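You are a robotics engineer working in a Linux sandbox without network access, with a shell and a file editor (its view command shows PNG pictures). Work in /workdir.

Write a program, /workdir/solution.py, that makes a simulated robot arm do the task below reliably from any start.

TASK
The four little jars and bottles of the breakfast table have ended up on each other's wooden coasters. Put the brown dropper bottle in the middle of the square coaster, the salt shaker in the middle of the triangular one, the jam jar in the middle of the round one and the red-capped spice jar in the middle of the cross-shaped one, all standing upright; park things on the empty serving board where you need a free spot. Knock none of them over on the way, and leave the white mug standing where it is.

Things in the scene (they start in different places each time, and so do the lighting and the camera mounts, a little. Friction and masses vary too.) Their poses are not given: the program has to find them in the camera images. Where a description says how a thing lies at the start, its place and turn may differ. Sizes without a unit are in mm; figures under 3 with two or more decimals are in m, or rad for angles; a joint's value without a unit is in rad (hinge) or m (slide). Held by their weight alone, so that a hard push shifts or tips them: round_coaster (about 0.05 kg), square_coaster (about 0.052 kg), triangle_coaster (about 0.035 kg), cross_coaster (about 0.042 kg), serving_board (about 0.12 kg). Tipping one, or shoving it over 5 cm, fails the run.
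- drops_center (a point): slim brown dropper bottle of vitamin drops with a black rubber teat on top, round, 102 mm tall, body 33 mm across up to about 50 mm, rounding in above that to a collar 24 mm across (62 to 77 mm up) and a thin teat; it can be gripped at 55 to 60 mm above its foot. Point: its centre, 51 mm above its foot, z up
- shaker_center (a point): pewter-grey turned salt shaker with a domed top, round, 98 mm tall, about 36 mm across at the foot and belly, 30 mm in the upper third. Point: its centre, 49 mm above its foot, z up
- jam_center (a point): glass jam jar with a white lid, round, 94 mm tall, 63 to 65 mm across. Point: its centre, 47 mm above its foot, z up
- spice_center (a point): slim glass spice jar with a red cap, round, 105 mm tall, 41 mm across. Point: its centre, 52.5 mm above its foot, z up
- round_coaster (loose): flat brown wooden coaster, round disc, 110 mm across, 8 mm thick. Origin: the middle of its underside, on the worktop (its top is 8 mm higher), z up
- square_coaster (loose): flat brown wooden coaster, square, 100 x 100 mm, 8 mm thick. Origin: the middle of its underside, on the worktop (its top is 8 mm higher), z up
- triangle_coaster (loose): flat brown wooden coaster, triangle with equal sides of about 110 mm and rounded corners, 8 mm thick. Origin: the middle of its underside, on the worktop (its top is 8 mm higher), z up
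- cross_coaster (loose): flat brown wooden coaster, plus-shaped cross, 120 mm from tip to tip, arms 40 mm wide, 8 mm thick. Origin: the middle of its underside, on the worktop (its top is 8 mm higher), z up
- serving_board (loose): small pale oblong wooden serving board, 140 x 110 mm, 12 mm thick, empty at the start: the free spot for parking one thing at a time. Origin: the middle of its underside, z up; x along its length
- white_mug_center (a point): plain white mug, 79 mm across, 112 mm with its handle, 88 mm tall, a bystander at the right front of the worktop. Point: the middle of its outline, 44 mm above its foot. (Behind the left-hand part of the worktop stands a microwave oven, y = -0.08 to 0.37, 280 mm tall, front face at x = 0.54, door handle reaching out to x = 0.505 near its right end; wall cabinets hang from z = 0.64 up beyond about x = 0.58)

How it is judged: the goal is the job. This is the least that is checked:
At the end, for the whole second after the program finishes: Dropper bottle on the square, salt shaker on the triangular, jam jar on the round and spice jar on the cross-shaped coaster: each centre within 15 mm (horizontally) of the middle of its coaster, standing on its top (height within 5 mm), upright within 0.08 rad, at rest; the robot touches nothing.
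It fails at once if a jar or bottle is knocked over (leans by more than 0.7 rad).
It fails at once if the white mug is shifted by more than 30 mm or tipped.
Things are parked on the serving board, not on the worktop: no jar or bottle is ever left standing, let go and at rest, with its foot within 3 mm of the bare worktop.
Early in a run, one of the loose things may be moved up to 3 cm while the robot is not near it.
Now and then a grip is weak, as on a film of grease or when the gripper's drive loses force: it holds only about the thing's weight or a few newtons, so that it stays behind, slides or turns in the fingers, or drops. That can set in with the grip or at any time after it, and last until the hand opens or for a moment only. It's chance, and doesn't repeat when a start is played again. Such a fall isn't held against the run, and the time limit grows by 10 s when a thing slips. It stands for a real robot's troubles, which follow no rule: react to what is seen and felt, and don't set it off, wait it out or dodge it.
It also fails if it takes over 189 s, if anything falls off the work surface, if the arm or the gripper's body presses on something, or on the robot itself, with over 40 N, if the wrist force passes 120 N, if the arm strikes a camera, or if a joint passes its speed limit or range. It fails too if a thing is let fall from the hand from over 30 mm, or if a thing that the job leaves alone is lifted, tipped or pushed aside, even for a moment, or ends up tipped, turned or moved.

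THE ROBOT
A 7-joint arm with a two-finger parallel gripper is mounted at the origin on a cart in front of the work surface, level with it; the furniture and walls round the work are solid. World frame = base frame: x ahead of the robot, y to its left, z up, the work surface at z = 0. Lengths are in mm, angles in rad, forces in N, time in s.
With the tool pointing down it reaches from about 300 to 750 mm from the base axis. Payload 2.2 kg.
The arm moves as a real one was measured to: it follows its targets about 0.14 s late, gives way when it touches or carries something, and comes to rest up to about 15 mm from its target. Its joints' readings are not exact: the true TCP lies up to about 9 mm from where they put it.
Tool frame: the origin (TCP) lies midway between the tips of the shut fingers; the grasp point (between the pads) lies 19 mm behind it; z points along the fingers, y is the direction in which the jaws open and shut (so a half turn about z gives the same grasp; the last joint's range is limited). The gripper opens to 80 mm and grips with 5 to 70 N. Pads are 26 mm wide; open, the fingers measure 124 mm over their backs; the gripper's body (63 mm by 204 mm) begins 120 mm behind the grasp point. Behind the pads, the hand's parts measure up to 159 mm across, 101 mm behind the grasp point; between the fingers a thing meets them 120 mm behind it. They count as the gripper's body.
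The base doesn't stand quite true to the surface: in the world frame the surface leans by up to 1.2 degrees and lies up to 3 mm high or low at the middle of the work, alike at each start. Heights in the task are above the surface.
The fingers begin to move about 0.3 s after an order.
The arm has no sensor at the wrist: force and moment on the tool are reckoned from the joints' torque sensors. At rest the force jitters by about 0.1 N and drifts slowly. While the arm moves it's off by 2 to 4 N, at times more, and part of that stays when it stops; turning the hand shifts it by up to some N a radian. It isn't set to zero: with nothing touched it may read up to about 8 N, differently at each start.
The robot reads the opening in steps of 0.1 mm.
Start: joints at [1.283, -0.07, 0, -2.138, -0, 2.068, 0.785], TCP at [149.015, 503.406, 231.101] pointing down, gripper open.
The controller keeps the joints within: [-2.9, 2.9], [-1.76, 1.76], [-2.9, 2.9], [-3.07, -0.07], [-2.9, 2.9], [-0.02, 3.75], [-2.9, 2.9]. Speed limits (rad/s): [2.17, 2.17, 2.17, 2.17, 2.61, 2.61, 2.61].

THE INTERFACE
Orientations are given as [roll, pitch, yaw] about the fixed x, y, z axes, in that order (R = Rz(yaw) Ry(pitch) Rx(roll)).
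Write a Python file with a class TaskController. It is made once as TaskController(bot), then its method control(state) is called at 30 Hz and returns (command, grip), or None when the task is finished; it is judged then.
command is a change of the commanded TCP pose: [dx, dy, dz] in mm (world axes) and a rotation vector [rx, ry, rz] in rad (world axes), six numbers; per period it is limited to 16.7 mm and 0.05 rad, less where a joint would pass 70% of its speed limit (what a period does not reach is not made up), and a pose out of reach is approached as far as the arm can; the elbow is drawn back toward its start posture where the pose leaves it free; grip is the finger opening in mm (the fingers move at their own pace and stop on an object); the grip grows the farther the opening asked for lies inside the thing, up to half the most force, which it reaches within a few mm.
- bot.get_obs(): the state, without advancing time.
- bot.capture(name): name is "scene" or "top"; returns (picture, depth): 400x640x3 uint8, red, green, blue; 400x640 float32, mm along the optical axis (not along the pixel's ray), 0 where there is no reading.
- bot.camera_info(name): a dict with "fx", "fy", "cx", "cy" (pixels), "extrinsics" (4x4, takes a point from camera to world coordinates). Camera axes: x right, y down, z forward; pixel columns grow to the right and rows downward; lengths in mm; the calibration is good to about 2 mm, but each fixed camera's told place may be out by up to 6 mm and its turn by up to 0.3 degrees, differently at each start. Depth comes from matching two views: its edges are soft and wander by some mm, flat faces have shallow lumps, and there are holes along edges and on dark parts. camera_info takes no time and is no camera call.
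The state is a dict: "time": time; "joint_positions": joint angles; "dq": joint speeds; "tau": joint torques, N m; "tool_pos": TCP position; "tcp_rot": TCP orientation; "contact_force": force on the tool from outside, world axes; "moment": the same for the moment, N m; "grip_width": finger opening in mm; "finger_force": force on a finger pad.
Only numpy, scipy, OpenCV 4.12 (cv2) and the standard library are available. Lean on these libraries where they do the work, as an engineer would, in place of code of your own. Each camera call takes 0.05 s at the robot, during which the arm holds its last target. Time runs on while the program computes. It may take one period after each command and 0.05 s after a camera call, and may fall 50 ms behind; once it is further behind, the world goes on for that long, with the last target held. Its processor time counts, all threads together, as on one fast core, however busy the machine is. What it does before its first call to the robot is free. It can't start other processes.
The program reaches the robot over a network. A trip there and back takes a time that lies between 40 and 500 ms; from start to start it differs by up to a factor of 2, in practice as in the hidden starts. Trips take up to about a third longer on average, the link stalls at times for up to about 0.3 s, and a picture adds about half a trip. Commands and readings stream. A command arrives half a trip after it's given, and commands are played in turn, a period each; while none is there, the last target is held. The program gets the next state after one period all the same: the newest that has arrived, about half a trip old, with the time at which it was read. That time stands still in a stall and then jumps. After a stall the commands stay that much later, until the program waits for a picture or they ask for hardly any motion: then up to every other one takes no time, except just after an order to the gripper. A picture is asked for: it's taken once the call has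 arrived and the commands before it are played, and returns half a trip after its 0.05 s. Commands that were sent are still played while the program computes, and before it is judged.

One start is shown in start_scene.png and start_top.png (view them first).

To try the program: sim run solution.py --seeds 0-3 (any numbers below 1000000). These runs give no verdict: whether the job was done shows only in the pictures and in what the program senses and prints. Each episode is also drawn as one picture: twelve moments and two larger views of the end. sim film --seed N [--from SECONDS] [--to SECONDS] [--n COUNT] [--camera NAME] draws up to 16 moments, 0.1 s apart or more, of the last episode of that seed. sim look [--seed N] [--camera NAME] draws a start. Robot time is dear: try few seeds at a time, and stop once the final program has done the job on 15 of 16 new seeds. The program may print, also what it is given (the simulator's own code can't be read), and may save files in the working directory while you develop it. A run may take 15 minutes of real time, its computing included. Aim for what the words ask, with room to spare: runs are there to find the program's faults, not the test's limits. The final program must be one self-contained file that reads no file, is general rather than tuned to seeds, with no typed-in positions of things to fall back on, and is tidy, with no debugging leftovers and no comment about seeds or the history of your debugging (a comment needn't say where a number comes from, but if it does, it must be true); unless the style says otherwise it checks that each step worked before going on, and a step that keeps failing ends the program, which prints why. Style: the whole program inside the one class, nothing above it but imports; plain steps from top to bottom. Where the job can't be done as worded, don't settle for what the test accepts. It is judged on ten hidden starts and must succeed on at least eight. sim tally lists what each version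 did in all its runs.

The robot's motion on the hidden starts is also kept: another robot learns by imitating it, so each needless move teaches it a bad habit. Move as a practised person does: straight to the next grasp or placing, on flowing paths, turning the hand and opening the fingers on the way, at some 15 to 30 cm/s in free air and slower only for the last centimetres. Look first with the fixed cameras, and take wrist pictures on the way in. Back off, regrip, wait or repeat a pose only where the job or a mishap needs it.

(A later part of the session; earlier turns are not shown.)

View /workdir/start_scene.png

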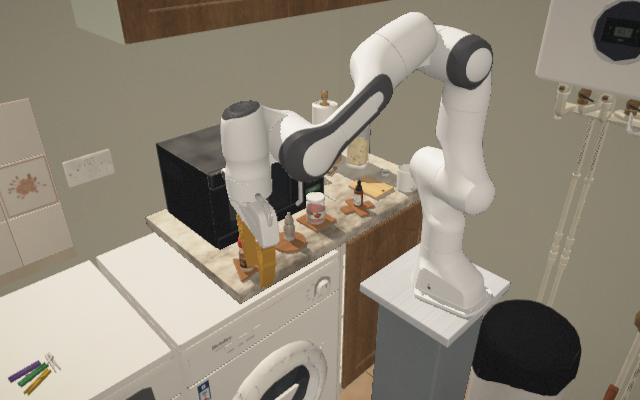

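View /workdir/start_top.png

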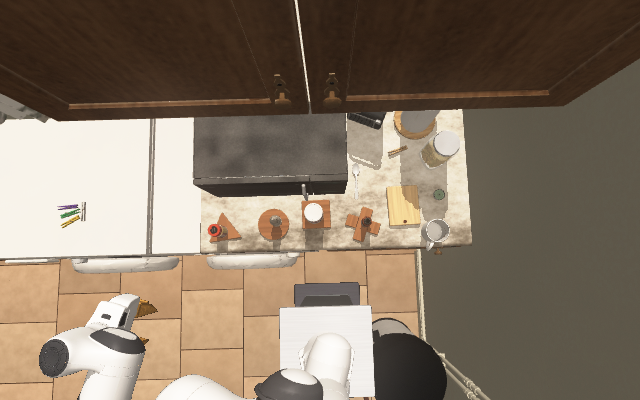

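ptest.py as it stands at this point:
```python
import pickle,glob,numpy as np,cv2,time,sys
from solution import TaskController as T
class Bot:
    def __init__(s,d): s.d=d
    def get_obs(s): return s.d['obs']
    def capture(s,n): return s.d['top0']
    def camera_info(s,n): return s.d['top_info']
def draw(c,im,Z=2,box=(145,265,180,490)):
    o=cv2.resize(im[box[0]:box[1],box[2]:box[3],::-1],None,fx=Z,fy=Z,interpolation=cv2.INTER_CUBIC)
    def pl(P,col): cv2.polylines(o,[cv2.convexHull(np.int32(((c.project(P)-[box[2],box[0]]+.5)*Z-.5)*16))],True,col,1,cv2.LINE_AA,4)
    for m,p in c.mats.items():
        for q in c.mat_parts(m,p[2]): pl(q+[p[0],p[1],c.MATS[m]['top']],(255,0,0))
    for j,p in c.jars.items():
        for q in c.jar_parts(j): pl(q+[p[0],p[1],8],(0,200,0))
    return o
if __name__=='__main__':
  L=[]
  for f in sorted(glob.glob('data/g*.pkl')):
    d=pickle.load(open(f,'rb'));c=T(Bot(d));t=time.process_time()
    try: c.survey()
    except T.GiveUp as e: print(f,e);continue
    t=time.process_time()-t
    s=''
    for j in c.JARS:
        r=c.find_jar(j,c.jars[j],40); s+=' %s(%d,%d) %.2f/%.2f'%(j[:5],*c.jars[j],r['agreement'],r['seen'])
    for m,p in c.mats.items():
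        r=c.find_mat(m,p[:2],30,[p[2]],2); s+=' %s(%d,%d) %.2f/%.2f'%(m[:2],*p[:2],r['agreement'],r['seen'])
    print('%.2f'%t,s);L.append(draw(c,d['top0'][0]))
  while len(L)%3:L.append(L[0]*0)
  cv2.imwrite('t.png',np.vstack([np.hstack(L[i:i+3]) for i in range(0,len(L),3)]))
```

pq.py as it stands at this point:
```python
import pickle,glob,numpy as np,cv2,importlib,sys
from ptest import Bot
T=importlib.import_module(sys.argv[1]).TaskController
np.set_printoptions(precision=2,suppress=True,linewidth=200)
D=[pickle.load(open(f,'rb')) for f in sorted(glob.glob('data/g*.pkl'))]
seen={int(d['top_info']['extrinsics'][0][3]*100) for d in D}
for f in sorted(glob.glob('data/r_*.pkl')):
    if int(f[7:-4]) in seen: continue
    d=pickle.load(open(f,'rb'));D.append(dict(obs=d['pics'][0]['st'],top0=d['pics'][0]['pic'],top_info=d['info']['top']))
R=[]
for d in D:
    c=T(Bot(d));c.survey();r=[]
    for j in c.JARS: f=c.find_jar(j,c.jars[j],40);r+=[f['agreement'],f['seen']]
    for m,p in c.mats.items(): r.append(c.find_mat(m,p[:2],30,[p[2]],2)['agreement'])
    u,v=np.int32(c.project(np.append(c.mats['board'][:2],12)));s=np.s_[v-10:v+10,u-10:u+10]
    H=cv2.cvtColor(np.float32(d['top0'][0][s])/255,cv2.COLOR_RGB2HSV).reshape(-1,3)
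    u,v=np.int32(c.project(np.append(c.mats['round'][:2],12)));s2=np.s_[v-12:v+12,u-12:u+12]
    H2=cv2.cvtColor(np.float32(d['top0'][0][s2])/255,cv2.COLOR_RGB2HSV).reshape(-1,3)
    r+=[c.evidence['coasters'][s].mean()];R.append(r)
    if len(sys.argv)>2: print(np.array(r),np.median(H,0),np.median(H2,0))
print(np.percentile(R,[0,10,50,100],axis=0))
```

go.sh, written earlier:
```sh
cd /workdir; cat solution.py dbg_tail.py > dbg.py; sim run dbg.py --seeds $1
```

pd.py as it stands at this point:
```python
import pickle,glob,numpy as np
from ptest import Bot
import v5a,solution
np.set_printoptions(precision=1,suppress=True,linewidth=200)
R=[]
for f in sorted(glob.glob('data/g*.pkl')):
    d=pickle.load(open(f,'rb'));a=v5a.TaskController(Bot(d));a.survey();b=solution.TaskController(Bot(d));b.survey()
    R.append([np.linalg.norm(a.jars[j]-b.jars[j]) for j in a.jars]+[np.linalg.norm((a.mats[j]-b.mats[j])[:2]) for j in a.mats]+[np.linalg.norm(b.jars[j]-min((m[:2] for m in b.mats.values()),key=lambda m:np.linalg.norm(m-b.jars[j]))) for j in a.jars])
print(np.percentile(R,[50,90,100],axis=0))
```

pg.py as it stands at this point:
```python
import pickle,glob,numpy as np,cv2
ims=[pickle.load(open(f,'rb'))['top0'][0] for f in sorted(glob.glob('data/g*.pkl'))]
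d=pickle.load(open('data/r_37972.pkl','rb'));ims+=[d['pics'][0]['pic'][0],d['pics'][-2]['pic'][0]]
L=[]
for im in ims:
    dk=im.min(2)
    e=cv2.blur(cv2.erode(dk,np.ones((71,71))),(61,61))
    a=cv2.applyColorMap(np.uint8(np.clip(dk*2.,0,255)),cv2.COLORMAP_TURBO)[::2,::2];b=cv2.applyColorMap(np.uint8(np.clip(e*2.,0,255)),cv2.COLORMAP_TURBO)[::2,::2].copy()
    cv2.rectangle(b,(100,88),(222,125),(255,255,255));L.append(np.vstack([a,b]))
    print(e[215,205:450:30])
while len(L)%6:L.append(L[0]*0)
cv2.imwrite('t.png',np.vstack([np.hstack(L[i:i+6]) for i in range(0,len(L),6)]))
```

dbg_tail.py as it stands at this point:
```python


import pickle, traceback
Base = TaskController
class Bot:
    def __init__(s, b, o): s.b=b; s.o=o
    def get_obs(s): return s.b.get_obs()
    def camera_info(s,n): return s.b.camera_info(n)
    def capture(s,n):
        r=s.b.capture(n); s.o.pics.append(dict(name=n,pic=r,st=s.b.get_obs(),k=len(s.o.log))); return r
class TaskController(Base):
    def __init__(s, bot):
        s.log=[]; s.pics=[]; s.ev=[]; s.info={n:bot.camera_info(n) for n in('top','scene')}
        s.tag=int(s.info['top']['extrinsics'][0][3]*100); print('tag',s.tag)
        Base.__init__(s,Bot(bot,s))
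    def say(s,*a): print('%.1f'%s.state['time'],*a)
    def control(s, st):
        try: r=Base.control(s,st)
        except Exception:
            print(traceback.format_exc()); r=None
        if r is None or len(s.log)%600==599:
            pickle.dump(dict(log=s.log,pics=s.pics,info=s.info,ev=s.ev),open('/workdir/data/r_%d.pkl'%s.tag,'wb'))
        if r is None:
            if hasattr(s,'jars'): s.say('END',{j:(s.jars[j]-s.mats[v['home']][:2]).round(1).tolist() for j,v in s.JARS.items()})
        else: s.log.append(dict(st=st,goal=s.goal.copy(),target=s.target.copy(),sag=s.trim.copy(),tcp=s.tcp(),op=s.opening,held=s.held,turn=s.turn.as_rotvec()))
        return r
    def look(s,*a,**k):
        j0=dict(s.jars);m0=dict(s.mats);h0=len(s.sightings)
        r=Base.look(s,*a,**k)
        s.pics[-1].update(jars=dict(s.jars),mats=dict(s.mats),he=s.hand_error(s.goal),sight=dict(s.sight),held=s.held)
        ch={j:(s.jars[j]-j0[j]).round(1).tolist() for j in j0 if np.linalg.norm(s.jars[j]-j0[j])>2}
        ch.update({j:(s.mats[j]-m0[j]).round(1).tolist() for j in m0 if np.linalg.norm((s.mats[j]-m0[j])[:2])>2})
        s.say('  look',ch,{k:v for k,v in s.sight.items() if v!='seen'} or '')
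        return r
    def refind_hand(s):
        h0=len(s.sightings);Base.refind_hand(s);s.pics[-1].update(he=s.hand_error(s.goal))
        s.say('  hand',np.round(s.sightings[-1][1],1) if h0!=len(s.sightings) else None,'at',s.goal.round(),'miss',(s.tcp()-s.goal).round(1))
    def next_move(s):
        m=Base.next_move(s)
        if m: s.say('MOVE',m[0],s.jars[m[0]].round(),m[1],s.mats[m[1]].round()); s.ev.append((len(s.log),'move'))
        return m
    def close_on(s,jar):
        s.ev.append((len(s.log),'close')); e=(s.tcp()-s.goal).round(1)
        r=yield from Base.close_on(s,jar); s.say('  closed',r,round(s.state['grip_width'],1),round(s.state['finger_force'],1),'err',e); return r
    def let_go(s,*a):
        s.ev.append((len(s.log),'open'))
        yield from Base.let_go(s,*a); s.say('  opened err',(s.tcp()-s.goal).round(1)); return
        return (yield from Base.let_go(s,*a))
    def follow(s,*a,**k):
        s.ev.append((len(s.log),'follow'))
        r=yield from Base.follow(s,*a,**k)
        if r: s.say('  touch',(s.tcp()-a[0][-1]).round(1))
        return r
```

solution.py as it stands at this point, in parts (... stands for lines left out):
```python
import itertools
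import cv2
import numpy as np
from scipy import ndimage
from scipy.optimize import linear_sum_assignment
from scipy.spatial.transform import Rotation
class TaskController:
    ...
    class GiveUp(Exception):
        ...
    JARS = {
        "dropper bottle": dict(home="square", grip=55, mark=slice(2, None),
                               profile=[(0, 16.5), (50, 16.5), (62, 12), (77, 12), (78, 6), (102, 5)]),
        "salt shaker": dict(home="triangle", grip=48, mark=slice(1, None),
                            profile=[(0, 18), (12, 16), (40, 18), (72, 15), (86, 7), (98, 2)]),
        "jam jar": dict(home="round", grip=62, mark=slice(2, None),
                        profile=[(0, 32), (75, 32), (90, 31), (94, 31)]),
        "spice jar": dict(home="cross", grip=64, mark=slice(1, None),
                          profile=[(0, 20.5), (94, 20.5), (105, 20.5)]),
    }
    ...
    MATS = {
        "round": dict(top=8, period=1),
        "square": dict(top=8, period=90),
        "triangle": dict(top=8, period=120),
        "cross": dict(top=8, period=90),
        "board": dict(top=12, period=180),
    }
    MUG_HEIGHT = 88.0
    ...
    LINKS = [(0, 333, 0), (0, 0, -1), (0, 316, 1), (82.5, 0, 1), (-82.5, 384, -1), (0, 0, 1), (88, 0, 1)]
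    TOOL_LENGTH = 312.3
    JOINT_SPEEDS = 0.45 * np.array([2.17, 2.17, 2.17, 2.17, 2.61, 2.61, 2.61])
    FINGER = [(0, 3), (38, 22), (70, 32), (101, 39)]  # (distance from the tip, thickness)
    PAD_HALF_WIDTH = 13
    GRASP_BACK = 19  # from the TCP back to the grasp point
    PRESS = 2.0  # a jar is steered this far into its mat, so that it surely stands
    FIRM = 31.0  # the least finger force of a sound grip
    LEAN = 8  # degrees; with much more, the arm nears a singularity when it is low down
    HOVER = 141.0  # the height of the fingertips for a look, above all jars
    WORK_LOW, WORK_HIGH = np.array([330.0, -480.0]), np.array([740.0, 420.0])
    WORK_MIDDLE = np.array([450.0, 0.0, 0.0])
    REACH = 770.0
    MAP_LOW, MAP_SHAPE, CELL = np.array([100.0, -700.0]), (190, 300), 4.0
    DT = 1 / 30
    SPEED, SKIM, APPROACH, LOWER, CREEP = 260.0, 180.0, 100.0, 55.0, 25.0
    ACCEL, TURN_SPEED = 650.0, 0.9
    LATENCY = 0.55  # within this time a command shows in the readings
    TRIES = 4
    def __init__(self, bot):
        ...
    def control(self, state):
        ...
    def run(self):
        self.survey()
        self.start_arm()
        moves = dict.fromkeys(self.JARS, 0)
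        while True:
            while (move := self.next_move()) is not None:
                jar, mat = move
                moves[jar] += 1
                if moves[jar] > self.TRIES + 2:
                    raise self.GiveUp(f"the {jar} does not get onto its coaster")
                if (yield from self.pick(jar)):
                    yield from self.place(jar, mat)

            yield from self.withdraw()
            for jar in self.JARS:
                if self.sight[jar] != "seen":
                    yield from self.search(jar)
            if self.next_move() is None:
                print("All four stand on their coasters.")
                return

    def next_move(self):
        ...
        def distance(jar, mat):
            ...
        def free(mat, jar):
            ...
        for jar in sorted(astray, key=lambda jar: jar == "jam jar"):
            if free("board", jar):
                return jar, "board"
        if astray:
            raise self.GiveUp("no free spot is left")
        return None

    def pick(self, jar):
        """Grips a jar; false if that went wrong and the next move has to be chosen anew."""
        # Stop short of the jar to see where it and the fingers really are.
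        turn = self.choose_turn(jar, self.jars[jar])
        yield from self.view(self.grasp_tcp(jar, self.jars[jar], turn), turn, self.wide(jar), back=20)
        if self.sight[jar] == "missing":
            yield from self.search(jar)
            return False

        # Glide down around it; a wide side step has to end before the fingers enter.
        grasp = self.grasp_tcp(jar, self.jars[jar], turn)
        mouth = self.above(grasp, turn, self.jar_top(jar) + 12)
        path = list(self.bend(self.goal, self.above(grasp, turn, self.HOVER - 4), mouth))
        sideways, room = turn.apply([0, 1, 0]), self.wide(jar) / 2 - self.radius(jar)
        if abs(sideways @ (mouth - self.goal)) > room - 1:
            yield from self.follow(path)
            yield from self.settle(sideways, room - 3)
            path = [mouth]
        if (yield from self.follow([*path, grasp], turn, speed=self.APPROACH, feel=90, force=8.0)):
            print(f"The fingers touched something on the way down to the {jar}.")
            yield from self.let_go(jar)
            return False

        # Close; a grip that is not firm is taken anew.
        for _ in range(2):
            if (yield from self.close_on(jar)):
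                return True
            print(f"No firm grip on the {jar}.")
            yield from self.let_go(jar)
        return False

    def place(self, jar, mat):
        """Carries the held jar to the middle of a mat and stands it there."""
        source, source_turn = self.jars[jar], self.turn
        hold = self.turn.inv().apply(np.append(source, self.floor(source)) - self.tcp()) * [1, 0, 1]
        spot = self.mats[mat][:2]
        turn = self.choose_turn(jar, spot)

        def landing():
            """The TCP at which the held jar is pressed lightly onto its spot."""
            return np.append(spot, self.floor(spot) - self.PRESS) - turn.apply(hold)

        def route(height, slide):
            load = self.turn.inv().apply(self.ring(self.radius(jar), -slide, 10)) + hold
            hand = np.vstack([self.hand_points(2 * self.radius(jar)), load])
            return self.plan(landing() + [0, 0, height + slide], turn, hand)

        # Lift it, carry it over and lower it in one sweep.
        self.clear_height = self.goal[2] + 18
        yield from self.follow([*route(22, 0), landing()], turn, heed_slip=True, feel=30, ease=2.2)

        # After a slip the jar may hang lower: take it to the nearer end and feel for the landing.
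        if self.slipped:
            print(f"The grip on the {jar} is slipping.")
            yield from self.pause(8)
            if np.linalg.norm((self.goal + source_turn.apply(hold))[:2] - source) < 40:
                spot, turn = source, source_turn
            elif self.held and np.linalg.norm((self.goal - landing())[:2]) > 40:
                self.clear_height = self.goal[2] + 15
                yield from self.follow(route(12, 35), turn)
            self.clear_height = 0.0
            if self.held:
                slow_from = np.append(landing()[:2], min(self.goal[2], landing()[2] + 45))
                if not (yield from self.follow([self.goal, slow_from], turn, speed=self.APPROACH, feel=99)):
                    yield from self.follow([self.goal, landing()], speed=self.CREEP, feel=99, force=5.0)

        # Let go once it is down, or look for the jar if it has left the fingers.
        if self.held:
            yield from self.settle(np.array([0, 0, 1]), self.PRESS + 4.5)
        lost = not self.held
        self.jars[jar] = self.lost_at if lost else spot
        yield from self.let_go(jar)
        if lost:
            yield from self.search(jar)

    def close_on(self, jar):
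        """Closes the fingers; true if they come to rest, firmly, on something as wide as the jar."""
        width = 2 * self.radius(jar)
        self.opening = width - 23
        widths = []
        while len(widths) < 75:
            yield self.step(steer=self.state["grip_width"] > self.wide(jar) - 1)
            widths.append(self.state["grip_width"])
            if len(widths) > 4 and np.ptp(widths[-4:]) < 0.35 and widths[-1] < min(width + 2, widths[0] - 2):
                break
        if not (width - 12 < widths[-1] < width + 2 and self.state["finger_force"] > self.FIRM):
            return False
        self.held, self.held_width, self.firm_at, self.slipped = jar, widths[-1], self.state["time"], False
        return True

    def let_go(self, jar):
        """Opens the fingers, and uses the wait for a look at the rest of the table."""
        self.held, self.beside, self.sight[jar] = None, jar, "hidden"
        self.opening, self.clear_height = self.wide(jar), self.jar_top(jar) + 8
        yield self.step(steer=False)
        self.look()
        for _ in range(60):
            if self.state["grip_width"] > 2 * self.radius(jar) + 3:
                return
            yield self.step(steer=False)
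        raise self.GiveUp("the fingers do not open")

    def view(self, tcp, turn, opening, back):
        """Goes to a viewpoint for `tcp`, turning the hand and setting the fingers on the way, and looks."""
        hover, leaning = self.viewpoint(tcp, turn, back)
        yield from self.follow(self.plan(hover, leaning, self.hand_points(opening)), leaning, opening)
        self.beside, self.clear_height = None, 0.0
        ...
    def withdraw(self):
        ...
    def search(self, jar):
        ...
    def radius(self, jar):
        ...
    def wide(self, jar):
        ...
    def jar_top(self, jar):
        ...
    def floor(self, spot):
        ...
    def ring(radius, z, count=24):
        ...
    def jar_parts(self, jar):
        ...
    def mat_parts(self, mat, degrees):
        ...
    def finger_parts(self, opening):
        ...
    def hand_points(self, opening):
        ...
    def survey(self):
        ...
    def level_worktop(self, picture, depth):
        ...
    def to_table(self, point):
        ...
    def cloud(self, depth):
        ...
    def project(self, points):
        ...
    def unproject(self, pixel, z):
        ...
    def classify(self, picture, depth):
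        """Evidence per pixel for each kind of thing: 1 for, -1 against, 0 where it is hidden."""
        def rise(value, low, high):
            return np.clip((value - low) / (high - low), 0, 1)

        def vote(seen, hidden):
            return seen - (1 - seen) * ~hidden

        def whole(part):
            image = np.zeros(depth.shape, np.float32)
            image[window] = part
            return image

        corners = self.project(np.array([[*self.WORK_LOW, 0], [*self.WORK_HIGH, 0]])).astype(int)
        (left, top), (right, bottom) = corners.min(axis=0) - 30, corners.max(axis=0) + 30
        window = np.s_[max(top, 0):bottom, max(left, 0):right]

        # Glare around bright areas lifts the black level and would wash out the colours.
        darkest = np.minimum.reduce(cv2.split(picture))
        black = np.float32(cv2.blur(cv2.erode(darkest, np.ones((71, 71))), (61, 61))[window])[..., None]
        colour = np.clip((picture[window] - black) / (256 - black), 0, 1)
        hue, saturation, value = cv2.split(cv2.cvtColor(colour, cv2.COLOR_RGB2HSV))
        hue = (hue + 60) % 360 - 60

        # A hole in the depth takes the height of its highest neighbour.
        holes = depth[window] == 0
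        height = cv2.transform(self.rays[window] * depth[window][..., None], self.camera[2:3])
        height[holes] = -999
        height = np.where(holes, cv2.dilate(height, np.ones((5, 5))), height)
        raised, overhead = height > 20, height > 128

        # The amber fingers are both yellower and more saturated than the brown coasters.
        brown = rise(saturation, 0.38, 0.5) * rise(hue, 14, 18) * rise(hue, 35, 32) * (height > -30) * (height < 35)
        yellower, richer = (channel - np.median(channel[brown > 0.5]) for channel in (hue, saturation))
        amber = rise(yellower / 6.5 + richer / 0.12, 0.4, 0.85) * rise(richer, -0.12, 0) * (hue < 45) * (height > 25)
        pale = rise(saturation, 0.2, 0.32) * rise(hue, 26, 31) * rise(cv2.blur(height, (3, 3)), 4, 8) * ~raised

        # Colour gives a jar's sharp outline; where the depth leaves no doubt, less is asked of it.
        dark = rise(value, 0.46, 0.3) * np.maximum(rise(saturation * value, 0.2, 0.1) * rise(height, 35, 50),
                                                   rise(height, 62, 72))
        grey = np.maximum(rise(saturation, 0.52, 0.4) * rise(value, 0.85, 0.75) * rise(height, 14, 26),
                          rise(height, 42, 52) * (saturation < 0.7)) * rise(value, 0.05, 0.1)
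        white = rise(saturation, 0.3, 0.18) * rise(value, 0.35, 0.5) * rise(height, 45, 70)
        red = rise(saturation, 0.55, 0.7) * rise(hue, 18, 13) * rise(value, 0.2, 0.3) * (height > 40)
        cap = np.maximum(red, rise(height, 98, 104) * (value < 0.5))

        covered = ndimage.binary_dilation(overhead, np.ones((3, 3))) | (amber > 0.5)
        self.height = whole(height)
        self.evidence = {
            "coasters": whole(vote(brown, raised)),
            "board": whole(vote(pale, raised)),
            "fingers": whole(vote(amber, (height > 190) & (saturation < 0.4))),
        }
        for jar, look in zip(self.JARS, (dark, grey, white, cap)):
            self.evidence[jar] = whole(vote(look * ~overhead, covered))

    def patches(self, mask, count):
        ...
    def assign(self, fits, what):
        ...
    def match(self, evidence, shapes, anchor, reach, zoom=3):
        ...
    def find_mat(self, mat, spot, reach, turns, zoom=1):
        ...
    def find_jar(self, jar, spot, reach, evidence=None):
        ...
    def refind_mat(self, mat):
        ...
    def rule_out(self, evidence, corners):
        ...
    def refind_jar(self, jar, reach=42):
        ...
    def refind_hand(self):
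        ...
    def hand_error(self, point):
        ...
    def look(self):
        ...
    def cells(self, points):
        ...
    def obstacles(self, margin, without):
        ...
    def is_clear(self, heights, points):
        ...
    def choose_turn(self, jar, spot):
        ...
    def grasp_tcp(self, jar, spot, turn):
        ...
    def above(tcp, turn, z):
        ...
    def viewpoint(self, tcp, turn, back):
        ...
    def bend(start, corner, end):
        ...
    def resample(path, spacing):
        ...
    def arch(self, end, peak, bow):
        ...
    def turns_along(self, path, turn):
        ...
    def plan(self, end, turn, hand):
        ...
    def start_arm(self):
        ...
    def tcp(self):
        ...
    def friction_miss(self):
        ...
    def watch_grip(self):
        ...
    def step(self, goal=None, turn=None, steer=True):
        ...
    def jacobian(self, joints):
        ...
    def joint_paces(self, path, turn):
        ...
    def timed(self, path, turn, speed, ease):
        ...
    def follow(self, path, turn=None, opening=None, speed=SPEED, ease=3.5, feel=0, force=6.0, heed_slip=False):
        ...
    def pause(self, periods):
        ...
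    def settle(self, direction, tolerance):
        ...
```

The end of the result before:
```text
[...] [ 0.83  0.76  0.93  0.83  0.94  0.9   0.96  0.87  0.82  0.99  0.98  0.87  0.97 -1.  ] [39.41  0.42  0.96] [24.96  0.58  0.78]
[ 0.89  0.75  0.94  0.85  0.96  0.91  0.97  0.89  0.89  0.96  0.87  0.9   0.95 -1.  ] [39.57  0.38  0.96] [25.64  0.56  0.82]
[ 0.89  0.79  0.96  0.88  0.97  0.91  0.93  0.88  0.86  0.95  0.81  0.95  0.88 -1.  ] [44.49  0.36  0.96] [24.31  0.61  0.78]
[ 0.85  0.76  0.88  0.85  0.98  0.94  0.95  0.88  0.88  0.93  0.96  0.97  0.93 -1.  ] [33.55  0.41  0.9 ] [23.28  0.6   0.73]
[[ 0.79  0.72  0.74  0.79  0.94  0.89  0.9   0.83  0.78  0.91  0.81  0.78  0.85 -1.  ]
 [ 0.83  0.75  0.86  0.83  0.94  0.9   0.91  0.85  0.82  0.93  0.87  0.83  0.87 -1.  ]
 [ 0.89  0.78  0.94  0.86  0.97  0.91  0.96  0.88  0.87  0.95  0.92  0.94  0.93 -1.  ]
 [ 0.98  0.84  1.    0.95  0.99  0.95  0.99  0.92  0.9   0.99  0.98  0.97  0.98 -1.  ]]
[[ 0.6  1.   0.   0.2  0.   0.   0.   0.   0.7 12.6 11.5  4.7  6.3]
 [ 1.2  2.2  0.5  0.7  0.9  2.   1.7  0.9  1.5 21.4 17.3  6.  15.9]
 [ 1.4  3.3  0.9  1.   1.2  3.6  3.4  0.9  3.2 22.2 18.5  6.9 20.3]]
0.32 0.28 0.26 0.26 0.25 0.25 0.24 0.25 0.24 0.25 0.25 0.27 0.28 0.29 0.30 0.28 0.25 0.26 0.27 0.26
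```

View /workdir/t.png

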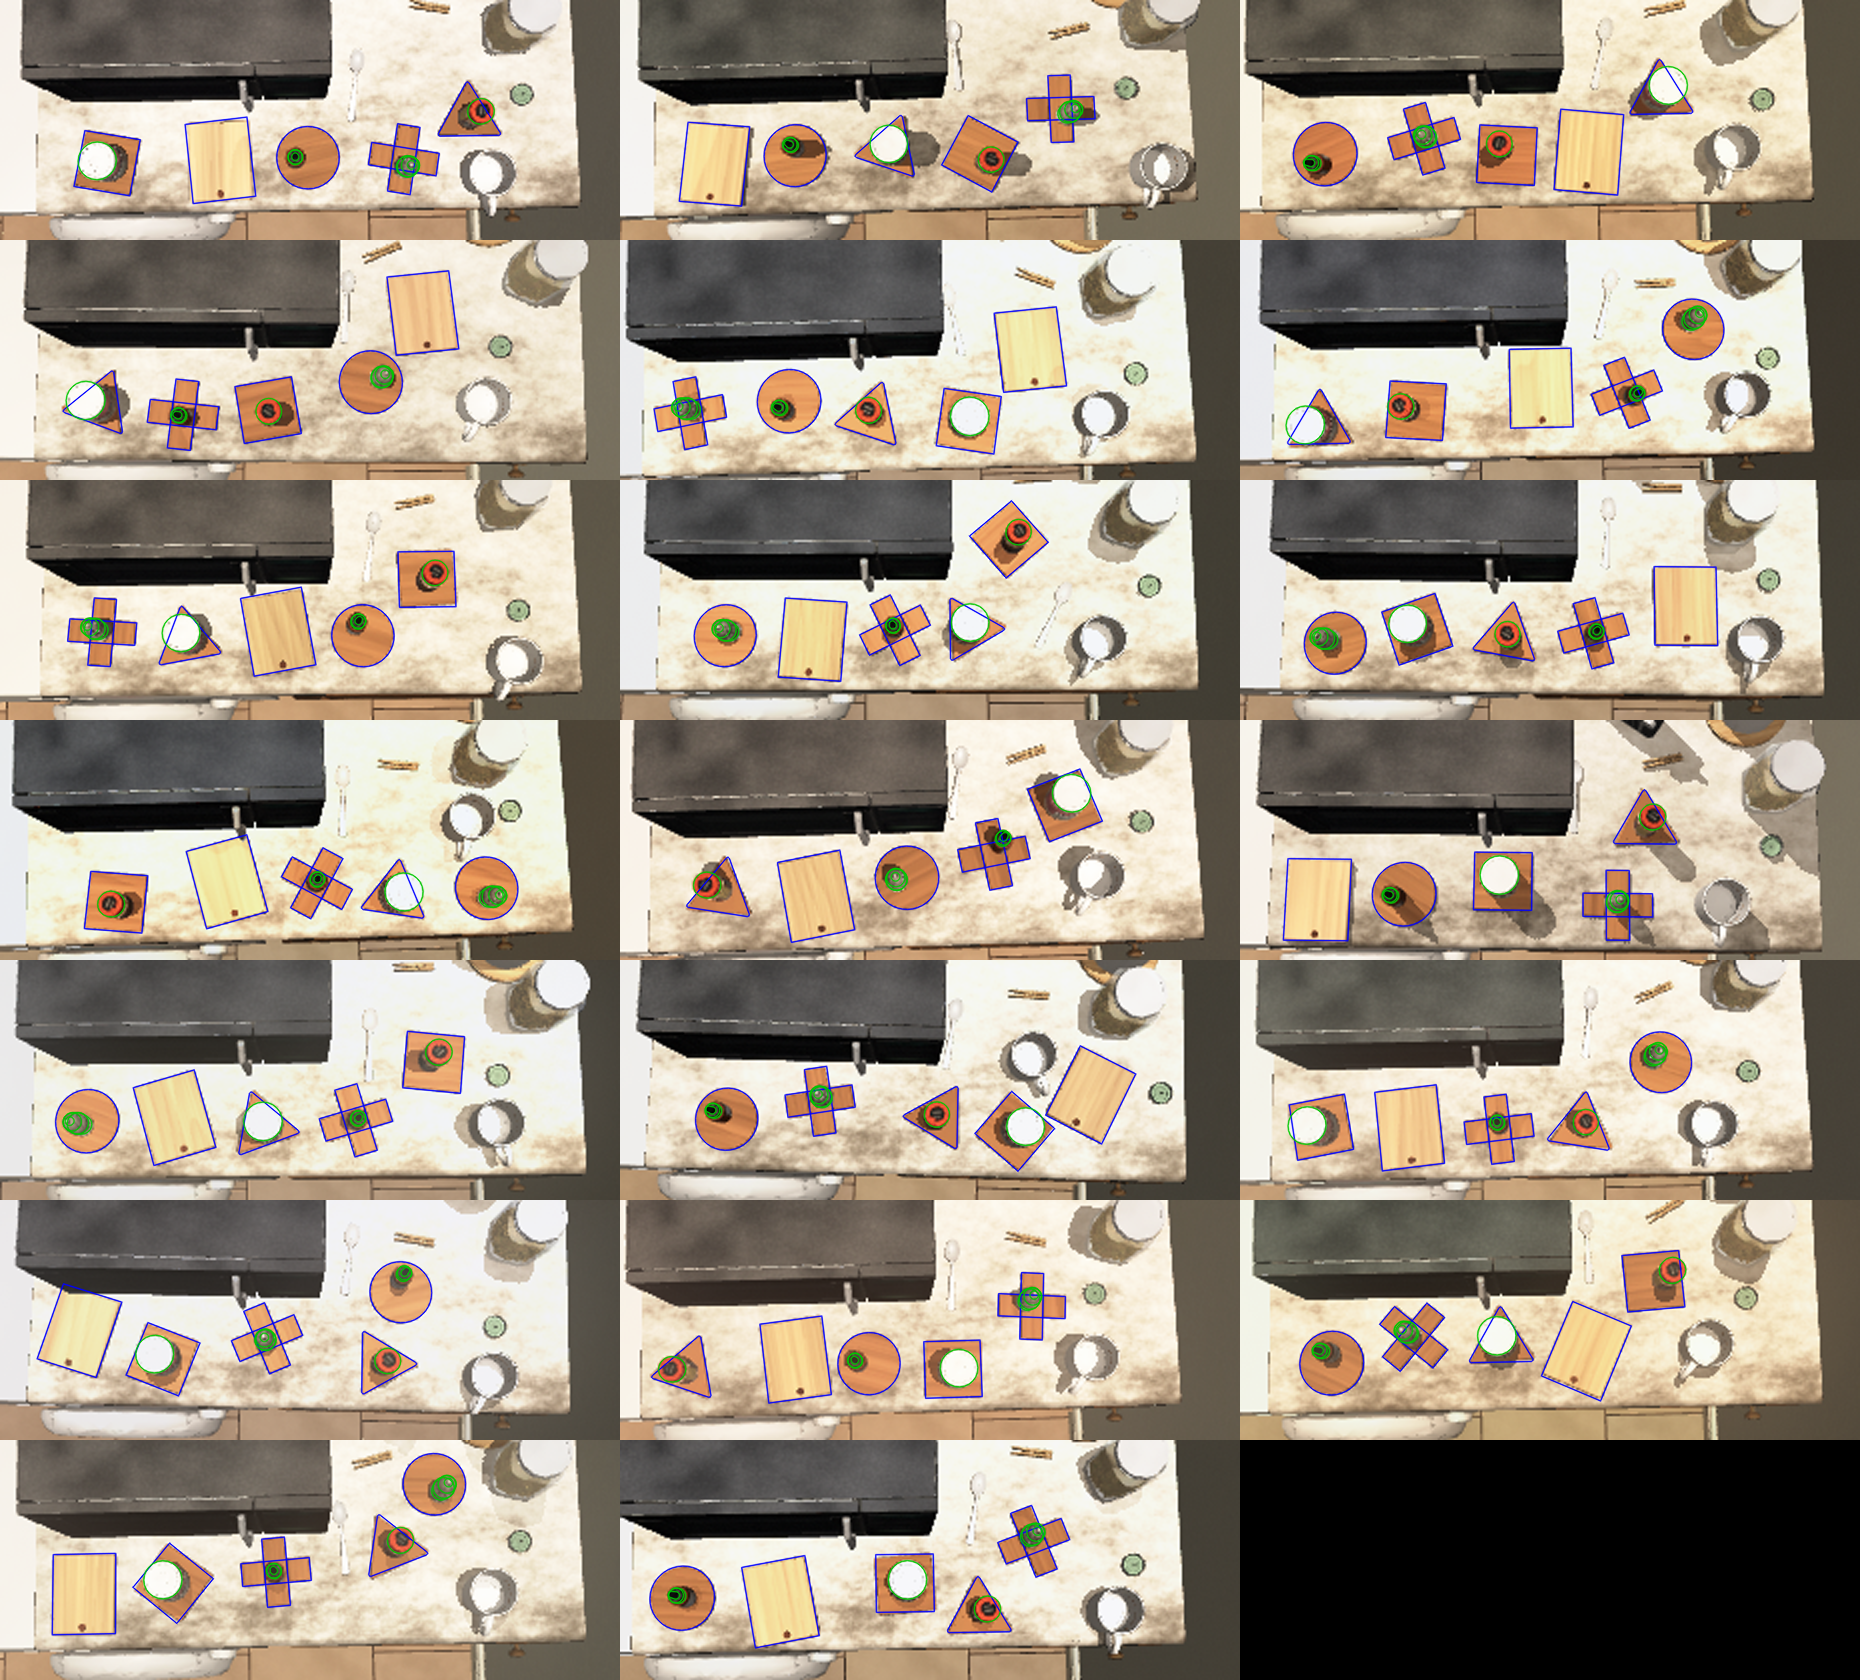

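```bash
cd /workdir && cat > ed.py <<'E'
exec(open('edl.py').read())
rep('rise(saturation, 0.2, 0.32)','rise(saturation, 0.15, 0.26)')
save()
E
python3 ed.py; cat > ps.py <<'E'
import pickle,glob,numpy as np,cv2
from ptest import Bot,T
rng=np.random.default_rng(0)
D=[pickle.load(open(f,'rb')) for f in sorted(glob.glob('data/g*.pkl'))]
d=pickle.load(open('data/r_37972.pkl','rb'));D.append(dict(obs=d['pics'][0]['st'],top0=d['pics'][0]['pic'],top_info=d['info']['top']))
bad=0;n=0;E=[]
for i,d in enumerate(D):
    a=T(Bot(d));a.survey()
    for k in range(8):
        g=rng.uniform(.65,1.15);t=rng.uniform(.95,1.05,3);v=rng.choice([0,.15]);im=d['top0'][0]*g*t
        yy,xx=np.indices(im.shape[:2]);b=v*np.exp(-((xx-rng.uniform(200,450))**2+(yy-210)**2)/2/80**2)[...,None]
        im=np.uint8(np.clip(im*(1-b)+255*b,0,255));c=T(Bot(dict(d,top0=(im,d['top0'][1]))));n+=1
        try:
            c.survey();e={j:np.linalg.norm(c.jars[j]-a.jars[j]) for j in a.jars}|{j:np.linalg.norm((c.mats[j]-a.mats[j])[:2]) for j in a.mats};w=max(e,key=e.get);r=(w,round(e[w],1)) if e[w]>6 else None;E.append(e[w])
        except T.GiveUp as x: r=x
        if r: bad+=1;print(i,'g %.2f'%g,t.round(2),v,r)
print(bad,n,np.percentile(E,[50,90]))
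E
OMP_NUM_THREADS=1 python3 ps.py
```

```bash
cd /workdir && sleep 2; sed -i "s/s.say('  closed',r,round(s.state\['grip_width'\],1),round(s.state\['finger_force'\],1),'err',e)/s.say('  closed',r,round(s.state['grip_width'],1),round(s.state['finger_force'],1),'err',(s.tcp()-s.goal).round(1))/" dbg_tail.py; bash go.sh 21-23
```

```text
0 g 0.65 [1.04 0.95 1.02] 0.15 the board cannot be recognised
1 g 1.04 [0.97 1.04 0.96] 0.0 the jars cannot be recognised
4 g 1.11 [1.01 1.01 0.97] 0.15 the coasters cannot be recognised
4 g 1.14 [1.01 0.98 0.97] 0.0 the coasters cannot be recognised
4 g 0.94 [1.01 1.05 0.96] 0.15 the coasters cannot be recognised
4 g 1.02 [0.97 0.99 0.96] 0.15 the jars cannot be recognised
5 g 1.04 [1.03 0.98 1.03] 0.0 the jars cannot be recognised
12 g 1.04 [1.04 0.98 1.  ] 0.0 the jars cannot be recognised
15 g 1.14 [0.96 1.03 1.  ] 0.15 the coasters cannot be recognised
17 g 1.07 [0.98 0.97 1.05] 0.15 the jars cannot be recognised
17 g 0.66 [1.04 0.97 0.98] 0.15 the jars cannot be recognised
20 g 0.91 [1.04 0.99 1.03] 0.15 the board cannot be recognised
20 g 0.84 [0.98 1.05 1.01] 0.15 the jars cannot be recognised
20 g 0.66 [0.98 0.95 1.  ] 0.0 the board cannot be recognised
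14 168 [0.87273697 1.77710275]
```

```text
seed 21: ran (54.57 s, 0.25 s of it while the program computed)
  peaks (forces smoothed over 0.04 s; joint_speed as a share of its limit): {'wrist_N': 9.54, 'joint_speed': 0.36}
  printed:
    tag 37241
    0.0 MOVE salt shaker [485. 324.] board [446.  10. 156.]
    3.2   look {} 
    3.2   hand (-1.6+7j) at [442. 328. 141.] miss [-2.6  0.1 -1.1]
    5.9   closed True 31.3 35.0 err [1.2 0.2 0.5]
    9.3   look {} {'salt shaker': 'hidden'}
    9.6   opened err [3.1 0.6 2. ]
    9.6 MOVE spice jar [ 416. -135.] cross [481. 325.  80.]
    11.8   look {'salt shaker': [3.9, 1.8], 'board': [-2.6, -0.1, 4.0]} 
    11.8   hand (2.2+9.9j) at [ 390. -127.  141.] miss [4.7 5.1 0.7]
    14.2   closed True 38.3 35.0 err [1.3 0.9 0.5]
    18.1   look {'board': [1.7, 1.8, -4.0]} {'spice jar': 'hidden'}
    18.4   opened err [ 0.5 -0.4  1.7]
    18.4 MOVE salt shaker [452.  11.] triangle [ 412. -140.    6.]
    21.2   look {} 
    21.2   hand (0.9+8j) at [420.  11. 141.] miss [ 3.7  6.2 -0.8]
    23.7   closed True 31.3 35.0 err [0.9 1.3 0.9]
    25.9   look {'board': [-0.8, -2.7, 4.0]} {'salt shaker': 'hidden'}
    26.2   opened err [2.7 1.  2.3]
    26.2 MOVE dropper bottle [434. 145.] board [446.   8. 160.]
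    28.9   look {'salt shaker': [2.2, 2.3], 'board': [0.8, 3.5, -4.0]} 
    28.9   hand (0.2+7.8j) at [403. 144. 141.] miss [ 0.4 -5.  -0.4]
    31.4   closed True 29.4 35.0 err [1.5 0.  0.4]
    33.5   look {} {'dropper bottle': 'hidden'}
    33.8   opened err [2.9 1.2 2.3]
    33.8 MOVE jam jar [ 541. -263.] round [433. 166.   0.]
    36.4   look {'dropper bottle': [1.8, 1.5], 'board': [1.0, -3.5, 4.0]} 
    36.4   hand None at [ 464. -242.  141.] miss [ 0.8  3.1 -1.3]
    39.0   closed True 61.3 35.0 err [ 1.5 -0.2  0.3]
    42.9   look {'board': [0.8, 3.5, -4.0]} {'jam jar': 'hidden'}
    43.2   opened err [1.6 0.1 0.8]
    43.2 MOVE dropper bottle [449.  14.] square [ 540. -255.   16.]
    45.3   look {} 
    45.3   hand (0.5+8.2j) at [418.  14. 141.] miss [ 3.2  7.  -0.1]
    47.7   closed True 29.4 35.0 err [0.4 0.  0.7]
    50.9   look {} {'dropper bottle': 'hidden'}
    51.2   opened err [0.  0.9 2.9]
    53.1   look {'dropper bottle': [0.3, 3.7], 'board': [-0.8, -2.7, 0.0]} 
    53.1   hand None at [ 463. -234.  141.] miss [ 8.2 -0.5 -4.1]
    All four stand on their coasters.
    53.1 END {'dropper bottle': [0.3, 3.7], 'salt shaker': [2.2, 2.8], 'jam jar': [0.0, -0.5], 'spice jar': [0.0, -0.5]}
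seed 22: ran (56.12 s, 0.29 s of it while the program computed)
  peaks (forces smoothed over 0.04 s; joint_speed as a share of its limit): {'wrist_N': 8.77, 'joint_speed': 0.41}
  printed:
    tag 37579
    0.0 MOVE dropper bottle [445. 320.] board [434. 180.  10.]
    3.3   look {} 
    3.3   hand (-5.9+1.3j) at [408. 319. 141.] miss [0.8 2.6 0.9]
    6.0   closed True 29.3 35.0 err [0.8 0.1 1.1]
    8.3   look {} {'dropper bottle': 'hidden'}
    8.6   opened err [0.5 1.  1.9]
    8.6 MOVE jam jar [ 421. -186.] round [434. 327.   0.]
    11.6   look {} 
    11.6   hand (-2.7+2.1j) at [ 395. -178.  141.] miss [1.6 4.  0.2]
    13.8   closed True 61.3 35.0 err [ 0.7 -0.2  0.2]
    18.0   look {} {'jam jar': 'hidden'}
    18.3   opened err [1.4 0.  1.1]
    18.3 MOVE dropper bottle [434. 181.] square [ 420. -185.   20.]
    20.5   look {} 
    20.5   hand (-5+1.3j) at [404. 179. 141.] miss [ 3.2  8.7 -3.9]
    22.9   closed True 29.3 35.0 err [ 1.  -0.4  1.4]
    26.3   look {} {'dropper bottle': 'hidden'}
    26.6   opened err [0.7 2.7 2.7]
    26.6 MOVE spice jar [ 557. -268.] board [433. 179.  10.]
    28.6   look {} {'dropper bottle': 'hidden'}
    28.6   hand None at [ 480. -247.  141.] miss [-1.   2.4 -2.3]
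    31.5   closed True 38.2 35.0 err [1.4 0.1 0.4]
    35.5   look {'dropper bottle': [1.6, 3.3]} {'spice jar': 'hidden'}
    35.8   opened err [2.2 1.2 0.4]
    35.8 MOVE salt shaker [474.  36.] triangle [ 551. -268.   80.]
    38.0   look {} 
    38.0   hand (-4.8+1j) at [442.  35. 141.] miss [2.2 6.5 0.5]
    40.5   closed True 31.1 35.0 err [ 0.7 -1.8  0.6]
    44.0   look {} {'salt shaker': 'hidden'}
    44.3   opened err [0.7 0.3 3.1]
    44.3 MOVE spice jar [436. 180.] cross [465.  26.   6.]
    47.9   look {} 
    47.9   hand (-6.1+1.2j) at [407. 179. 141.] miss [-0.2 -4.8 -0.8]
    50.2   closed True 38.2 35.0 err [0.2 0.9 0.4]
    52.5   look {} {'spice jar': 'hidden'}
    52.8   opened err [3.1 1.1 2.5]
    54.7   look {'spice jar': [3.3, -1.1], 'board': [-3.5, -1.9, 0.0]} 
    54.7   hand (-4.8+1j) at [405.  26. 141.] miss [ 3.1  2.6 -2.7]
    All four stand on their coasters.
    54.7 END {'dropper bottle': [1.1, 3.9], 'salt shaker': [-0.0, 2.3], 'jam jar': [1.8, -0.1], 'spice jar': [3.3, -1.1]}
seed 23: ran (68.4 s, 0.35 s of it while the program computed)
  peaks (forces smoothed over 0.04 s; joint_speed as a share of its limit): {'wrist_N': 6.13, 'joint_speed': 0.36}
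  printed:
    tag 35663
    0.0 MOVE spice jar [429. 190.] board [478. 346. 170.]
    3.5   look {} 
    3.5   hand (-2.8-0.8j) at [396. 188. 141.] miss [0.2 3.3 1.8]
    5.9   closed True 38.2 35.0 err [ 1.4 -0.4 -0. ]
    The grip on the spice jar is slipping.
    8.4   look {'board': [3.6, -1.5, 0.0]} {'spice jar': 'hidden'}
    8.6   opened err [0.  0.  1.3]
    8.6 MOVE spice jar [428. 190.] board [480. 347. 170.]
    10.4   look {'board': [-2.7, 1.6, 0.0]} 
    10.4   hand (-2.6-1.7j) at [399. 189. 141.] miss [ 1.7  1.5 -3.2]
    12.9   closed True 37.0 35.0 err [ 1.4 -1.8  1.1]
    The grip on the spice jar is slipping.
    14.7   look {} {'spice jar': 'hidden'}
    14.9   opened err [ 0.  -1.4  2.6]
    14.9 MOVE spice jar [429. 190.] board [477. 346. 170.]
    16.7   look {'spice jar': [0.6, -2.1]} 
    16.7   hand (-2.8-0.8j) at [399. 189. 141.] miss [ 0.6  3.9 -2.9]
    19.1   closed True 36.9 35.0 err [ 1.1 -1.7  1.4]
    The grip on the spice jar is slipping.
    20.9   look {'board': [2.7, -3.3, 4.0]} {'spice jar': 'hidden'}
    21.1   opened err [ 0.2 -1.4  3.7]
    21.1 MOVE spice jar [429. 188.] board [479. 345. 170.]
    22.9   look {'board': [-3.0, 3.9, 0.0]} 
    22.9   hand (-2.6-1.7j) at [400. 186. 141.] miss [ 0.3  3.9 -2.5]
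    25.3   closed True 36.9 35.0 err [ 1.2 -1.8  1.3]
    27.7   look {} {'spice jar': 'hidden'}
    27.9   opened err [ 0.7 -1.3  2.3]
    27.9 MOVE dropper bottle [447.  17.] square [438. 175.  76.]
    30.9   look {'spice jar': [0.1, -2.7]} 
    30.9   hand (-2.6-0.6j) at [416.  17. 141.] miss [ 3.6  5.7 -1.1]
    33.5   closed True 28.0 35.0 err [0.8 1.1 0.8]
    35.8   look {} {'dropper bottle': 'hidden'}
    36.1   opened err [ 1.4 -1.1  2. ]
    36.1 MOVE jam jar [ 545. -262.] round [440.  22.   0.]
    39.5   look {'dropper bottle': [1.7, -2.1]} 
    39.5   hand None at [ 468. -240.  141.] miss [ 1.7  3.5 -1.2]
    42.2   closed True 60.2 35.0 err [ 1.7 -0.2  0.3]
    45.5   look {'dropper bottle': [-1.5, -3.5]} {'jam jar': 'hidden'}
    45.8   opened err [ 2.6 -0.2  1.2]
    45.8 MOVE salt shaker [ 429. -170.] triangle [ 546. -259.  114.]
    48.2   look {'dropper bottle': [1.6, 3.4], 'jam jar': [2.2, 0.6]} 
    48.2   hand (-0.6+1.6j) at [ 399. -161.  141.] miss [4.2 5.4 2.7]
    50.8   closed True 29.0 35.0 err [0.9 0.3 0.2]
    53.1   look {} {'salt shaker': 'hidden'}
    53.4   opened err [-1.   1.8  2.4]
    53.4 MOVE spice jar [476. 346.] cross [ 425. -168.    4.]
    57.6   look {'salt shaker': [-0.7, 3.4]} 
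    57.6   hand (-2-3.8j) at [423. 342. 141.] miss [ 2.5 -4.1 -1.5]
    60.3   closed True 36.9 35.0 err [ 0.8  1.7 -1.6]
    64.6   look {} {'spice jar': 'hidden'}
    64.9   opened err [ 2.8 -0.5  2.1]
    66.9   look {'spice jar': [3.3, 0.6]} 
    66.9   hand (-2.5+1.4j) at [ 367. -155.  141.] miss [ 5.   3.1 -1.7]
    All four stand on their coasters.
    66.9 END {'dropper bottle': [1.1, -2.7], 'salt shaker': [0.3, 3.2], 'jam jar': [2.2, 0.6], 'spice jar': [3.3, 0.6]}
seed 21 drawn, picture: /workdir/pics/film_41_21.png
seed 22 drawn, picture: /workdir/pics/film_41_22.png
seed 23 drawn, picture: /workdir/pics/film_41_23.png
3 run
```

```bash
cd /workdir && python3 - <<'E'
import pickle
L=pickle.load(open('data/r_35663.pkl','rb'))['log']
for a,b in((5.6,8.2),(12.6,14.5),(18.8,20.7),(25,26.2)):
    print(' '.join('%.2f:%.1f/%.0f/z%.0f'%(l['st']['time'],l['st']['grip_width'],l['st']['finger_force'],l['tcp'][2]) for l in L[::2] if a<l['st']['time']<b));print()
E
```

```text
5.62:57.3/0/z53 5.68:50.7/0/z53 5.74:44.8/0/z53 5.82:38.2/35/z53 5.88:38.2/35/z53 5.95:38.2/35/z53 6.02:37.4/25/z53 6.08:37.5/23/z53 6.15:37.5/23/z53 6.22:37.5/23/z53 6.28:37.5/23/z53 6.34:37.5/23/z53 6.42:37.5/23/z54 6.48:37.5/23/z56 6.55:37.5/23/z59 6.62:37.5/23/z61 6.68:37.5/23/z63 6.75:37.5/23/z64 6.82:37.5/23/z64 6.88:37.5/23/z64 6.95:37.5/23/z64 7.02:37.5/23/z64 7.06:37.5/23/z64 7.06:37.5/23/z64 7.06:37.5/23/z64 7.28:37.5/23/z64 7.34:37.5/23/z64 7.42:37.5/23/z64 7.48:37.5/23/z64 7.55:37.5/23/z63 7.62:37.5/23/z62 7.68:37.5/23/z60 7.75:37.5/23/z58 7.82:37.5/23/z53

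12.64:47.4/0/z54 12.71:40.7/0/z54 12.78:37.0/35/z54 12.84:37.0/35/z54 12.91:37.0/35/z54 12.97:38.5/7/z54 13.04:38.5/6/z54 13.11:38.5/6/z54 13.18:38.5/6/z54 13.24:38.5/6/z54 13.30:38.5/6/z54 13.37:38.5/6/z55 13.44:36.9/35/z56 13.51:36.9/35/z57 13.57:36.9/35/z58 13.64:36.9/35/z59 13.71:36.9/35/z59 13.77:36.9/35/z59 13.84:36.9/35/z59 13.91:36.9/35/z59 13.97:36.9/35/z59 14.04:36.9/35/z59 14.11:36.9/35/z59 14.18:36.9/35/z59 14.24:36.9/35/z58 14.31:36.9/35/z55

18.87:50.7/0/z55 18.93:44.0/0/z55 19.00:37.5/25/z55 19.07:36.9/35/z55 19.12:36.9/35/z55 19.20:37.6/19/z55 19.27:38.6/5/z55 19.33:38.7/4/z55 19.40:38.7/4/z55 19.47:38.7/4/z55 19.53:38.7/4/z55 19.59:38.7/4/z55 19.66:38.7/4/z56 19.73:36.9/35/z57 19.80:36.9/35/z58 19.87:36.9/35/z59 19.93:36.9/35/z59 20.00:36.9/35/z59 20.06:36.9/35/z59 20.13:36.9/35/z59 20.20:36.9/35/z59 20.27:36.9/35/z59 20.33:36.9/35/z59 20.40:36.9/35/z59 20.47:36.9/35/z59 20.53:36.9/35/z57

25.03:50.7/0/z54 25.10:44.0/0/z54 25.17:37.5/25/z54 25.23:36.9/35/z54 25.29:36.9/35/z54 25.36:36.9/35/z54 25.43:36.9/35/z54 25.50:36.9/35/z54 25.56:36.9/35/z54 25.63:36.9/35/z54 25.70:36.9/35/z54 25.77:36.9/35/z55 25.83:36.9/35/z57 25.90:36.9/35/z61 25.97:36.9/35/z67 26.03:36.9/35/z74 26.10:36.9/35/z80 26.17:36.9/35/z86
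```

```bash
cd /workdir && cat > ed.py <<'E'
exec(open('edl.py').read())
rep('''                if (yield from self.pick(jar)):
                    yield from self.place(jar, mat)
''','''                if (yield from self.reach_for(jar)):
                    yield from self.move(jar, mat)
''')
rep('''    def pick(self, jar):
        """Grips a jar; false if that went wrong and the next move has to be chosen anew."""''','''    def reach_for(self, jar):
        """Brings the open fingers around a jar; false if that went wrong."""''')
between('''
        # Close; a grip that is not firm''','''        source, source_turn''','''        return True

    def move(self, jar, mat):
        """Grips the jar and carries it to a mat. A grip that fails at the outset is taken anew on the spot."""
        grasp = self.goal
        for _ in range(self.TRIES):
            if not (yield from self.close_on(jar)):
                print(f"No firm grip on the {jar}.")
                missed = self.state["grip_width"] < 2 * self.radius(jar) - 12
                yield from self.let_go(jar)
                if missed:
                    return
            elif (yield from self.carry(jar, mat)):
                return
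            elif self.goal[2] > grasp[2] + 4:
                yield from self.follow([self.goal, grasp], speed=self.LOWER)

    def carry(self, jar, mat):
        """Stands the held jar in the middle of a mat; false if it slipped as it was lifted off."""
''')
rep('''        # After a slip the jar may hang lower: take it to the nearer end and feel for the landing.
''','''        # After a slip the jar may hang lower: take it to the nearer end and feel for the landing.
        got_away = not self.slipped or np.linalg.norm(self.goal - start) > 30
''')
rep('source, source_turn = self.jars[jar], self.turn','source, source_turn, start = self.jars[jar], self.turn, self.goal')
rep('''        if lost:
            yield from self.search(jar)
''','''        if lost:
            yield from self.search(jar)
        return got_away or lost
''')
between('''        # The amber fingers are both''','''
        # Colour gives''','''        # Colours are judged against the coasters' wood. The amber fingers are both yellower and richer.
        wood = (saturation > 0.47) & (np.abs(height - 8) < 12)
        yellower, richer = (channel - np.median(channel[wood]) for channel in (hue, saturation))
        brown = rise(richer, -0.26, -0.14) * rise(np.abs(yellower), 11, 8) * (height > -30) * (height < 35)
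        pale = rise(saturation, 0.15, 0.26) * rise(yellower, 1, 5) * rise(cv2.blur(height, (3, 3)), 4, 8) * ~raised
        amber = rise(yellower / 6.5 + richer / 0.12, 0.4, 0.85) * rise(richer, -0.12, 0) * (hue < 50) * (height > 25)
''')
rep('rise(hue, 18, 13)','rise(yellower, -7, -12)')
save()
E
python3 ed.py; sed -i 's/except T.GiveUp as x: r=x/except T.GiveUp as x: r=(x,c.dbg)/; s/^rng=/_a=T.assign\ndef asg(s,f,w):\n    s.dbg=np.round([[q["agreement"] for q in r] for r in f],2).tolist(),{k:np.round(v).tolist() for k,v in s.mats.items()};return _a(s,f,w)\nT.assign=asg\nrng=/' ps.py; OMP_NUM_THREADS=1 python3 ps.py;  python3 pq.py solution
```

```text
5 g 1.04 [1.03 0.98 1.03] 0.0 (GiveUp('the jars cannot be recognised'), ([[-0.16, 0.24, 1.0, 0.87], [0.77, -0.08, 0.96, -0.08], [-1.0, -1.0, 0.0, -1.0], [-1.0, 0.89, 1.0, -0.99]], {'board': [465.0, -43.0, 0.0], 'round': [566.0, -317.0, 0.0], 'square': [429.0, 180.0, -4.0], 'triangle': [539.0, -555.0, 30.0], 'cross': [454.0, -194.0, 20.0]}))
17 g 0.72 [1.02 1.   0.98] 0.15 (GiveUp('the jars cannot be recognised'), ([[0.92, 0.67, 1.0, 0.84], [-0.35, -0.04, 0.99, 0.89], [-1.0, -1.0, 0.0, -1.0], [-0.94, 0.96, 1.0, -1.0]], {'board': [439.0, -113.0, 156.0], 'round': [426.0, 328.0, 0.0], 'square': [559.0, -233.0, 4.0], 'triangle': [370.0, -509.0, 80.0], 'cross': [468.0, 187.0, 50.0]}))
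17 g 0.66 [1.04 0.97 0.98] 0.15 ('salt shaker', np.float64(743.0))
Traceback (most recent call last):
  File "/workdir/ps.py", line 12, in <module>
    a=T(Bot(d));a.survey()
                ~~~~~~~~^^
  File "/workdir/solution.py", line 349, in survey
    self.jars = dict(zip(self.JARS, self.assign(fits, "jars")))
                                    ~~~~~~~~~~~^^^^^^^^^^^^^^
  File "/workdir/ps.py", line 5, in asg
    s.dbg=np.round([[q["agreement"] for q in r] for r in f],2).tolist(),{k:np.round(v).tolist() for k,v in s.mats.items()};return _a(s,f,w)
                                                                                                                                  ~~^^^^^^^
  File "/workdir/solution.py", line 465, in assign
    raise self.GiveUp(f"the {what} cannot be recognised")
solution.TaskController.GiveUp: the jars cannot be recognised
Traceback (most recent call last):
  File "/workdir/pq.py", line 12, in <module>
    c=T(Bot(d));c.survey();r=[]
                ~~~~~~~~^^
  File "/workdir/solution.py", line 349, in survey
    self.jars = dict(zip(self.JARS, self.assign(fits, "jars")))
                                    ~~~~~~~~~~~^^^^^^^^^^^^^^
  File "/workdir/solution.py", line 465, in assign
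    raise self.GiveUp(f"the {what} cannot be recognised")
solution.TaskController.GiveUp: the jars cannot be recognised
```

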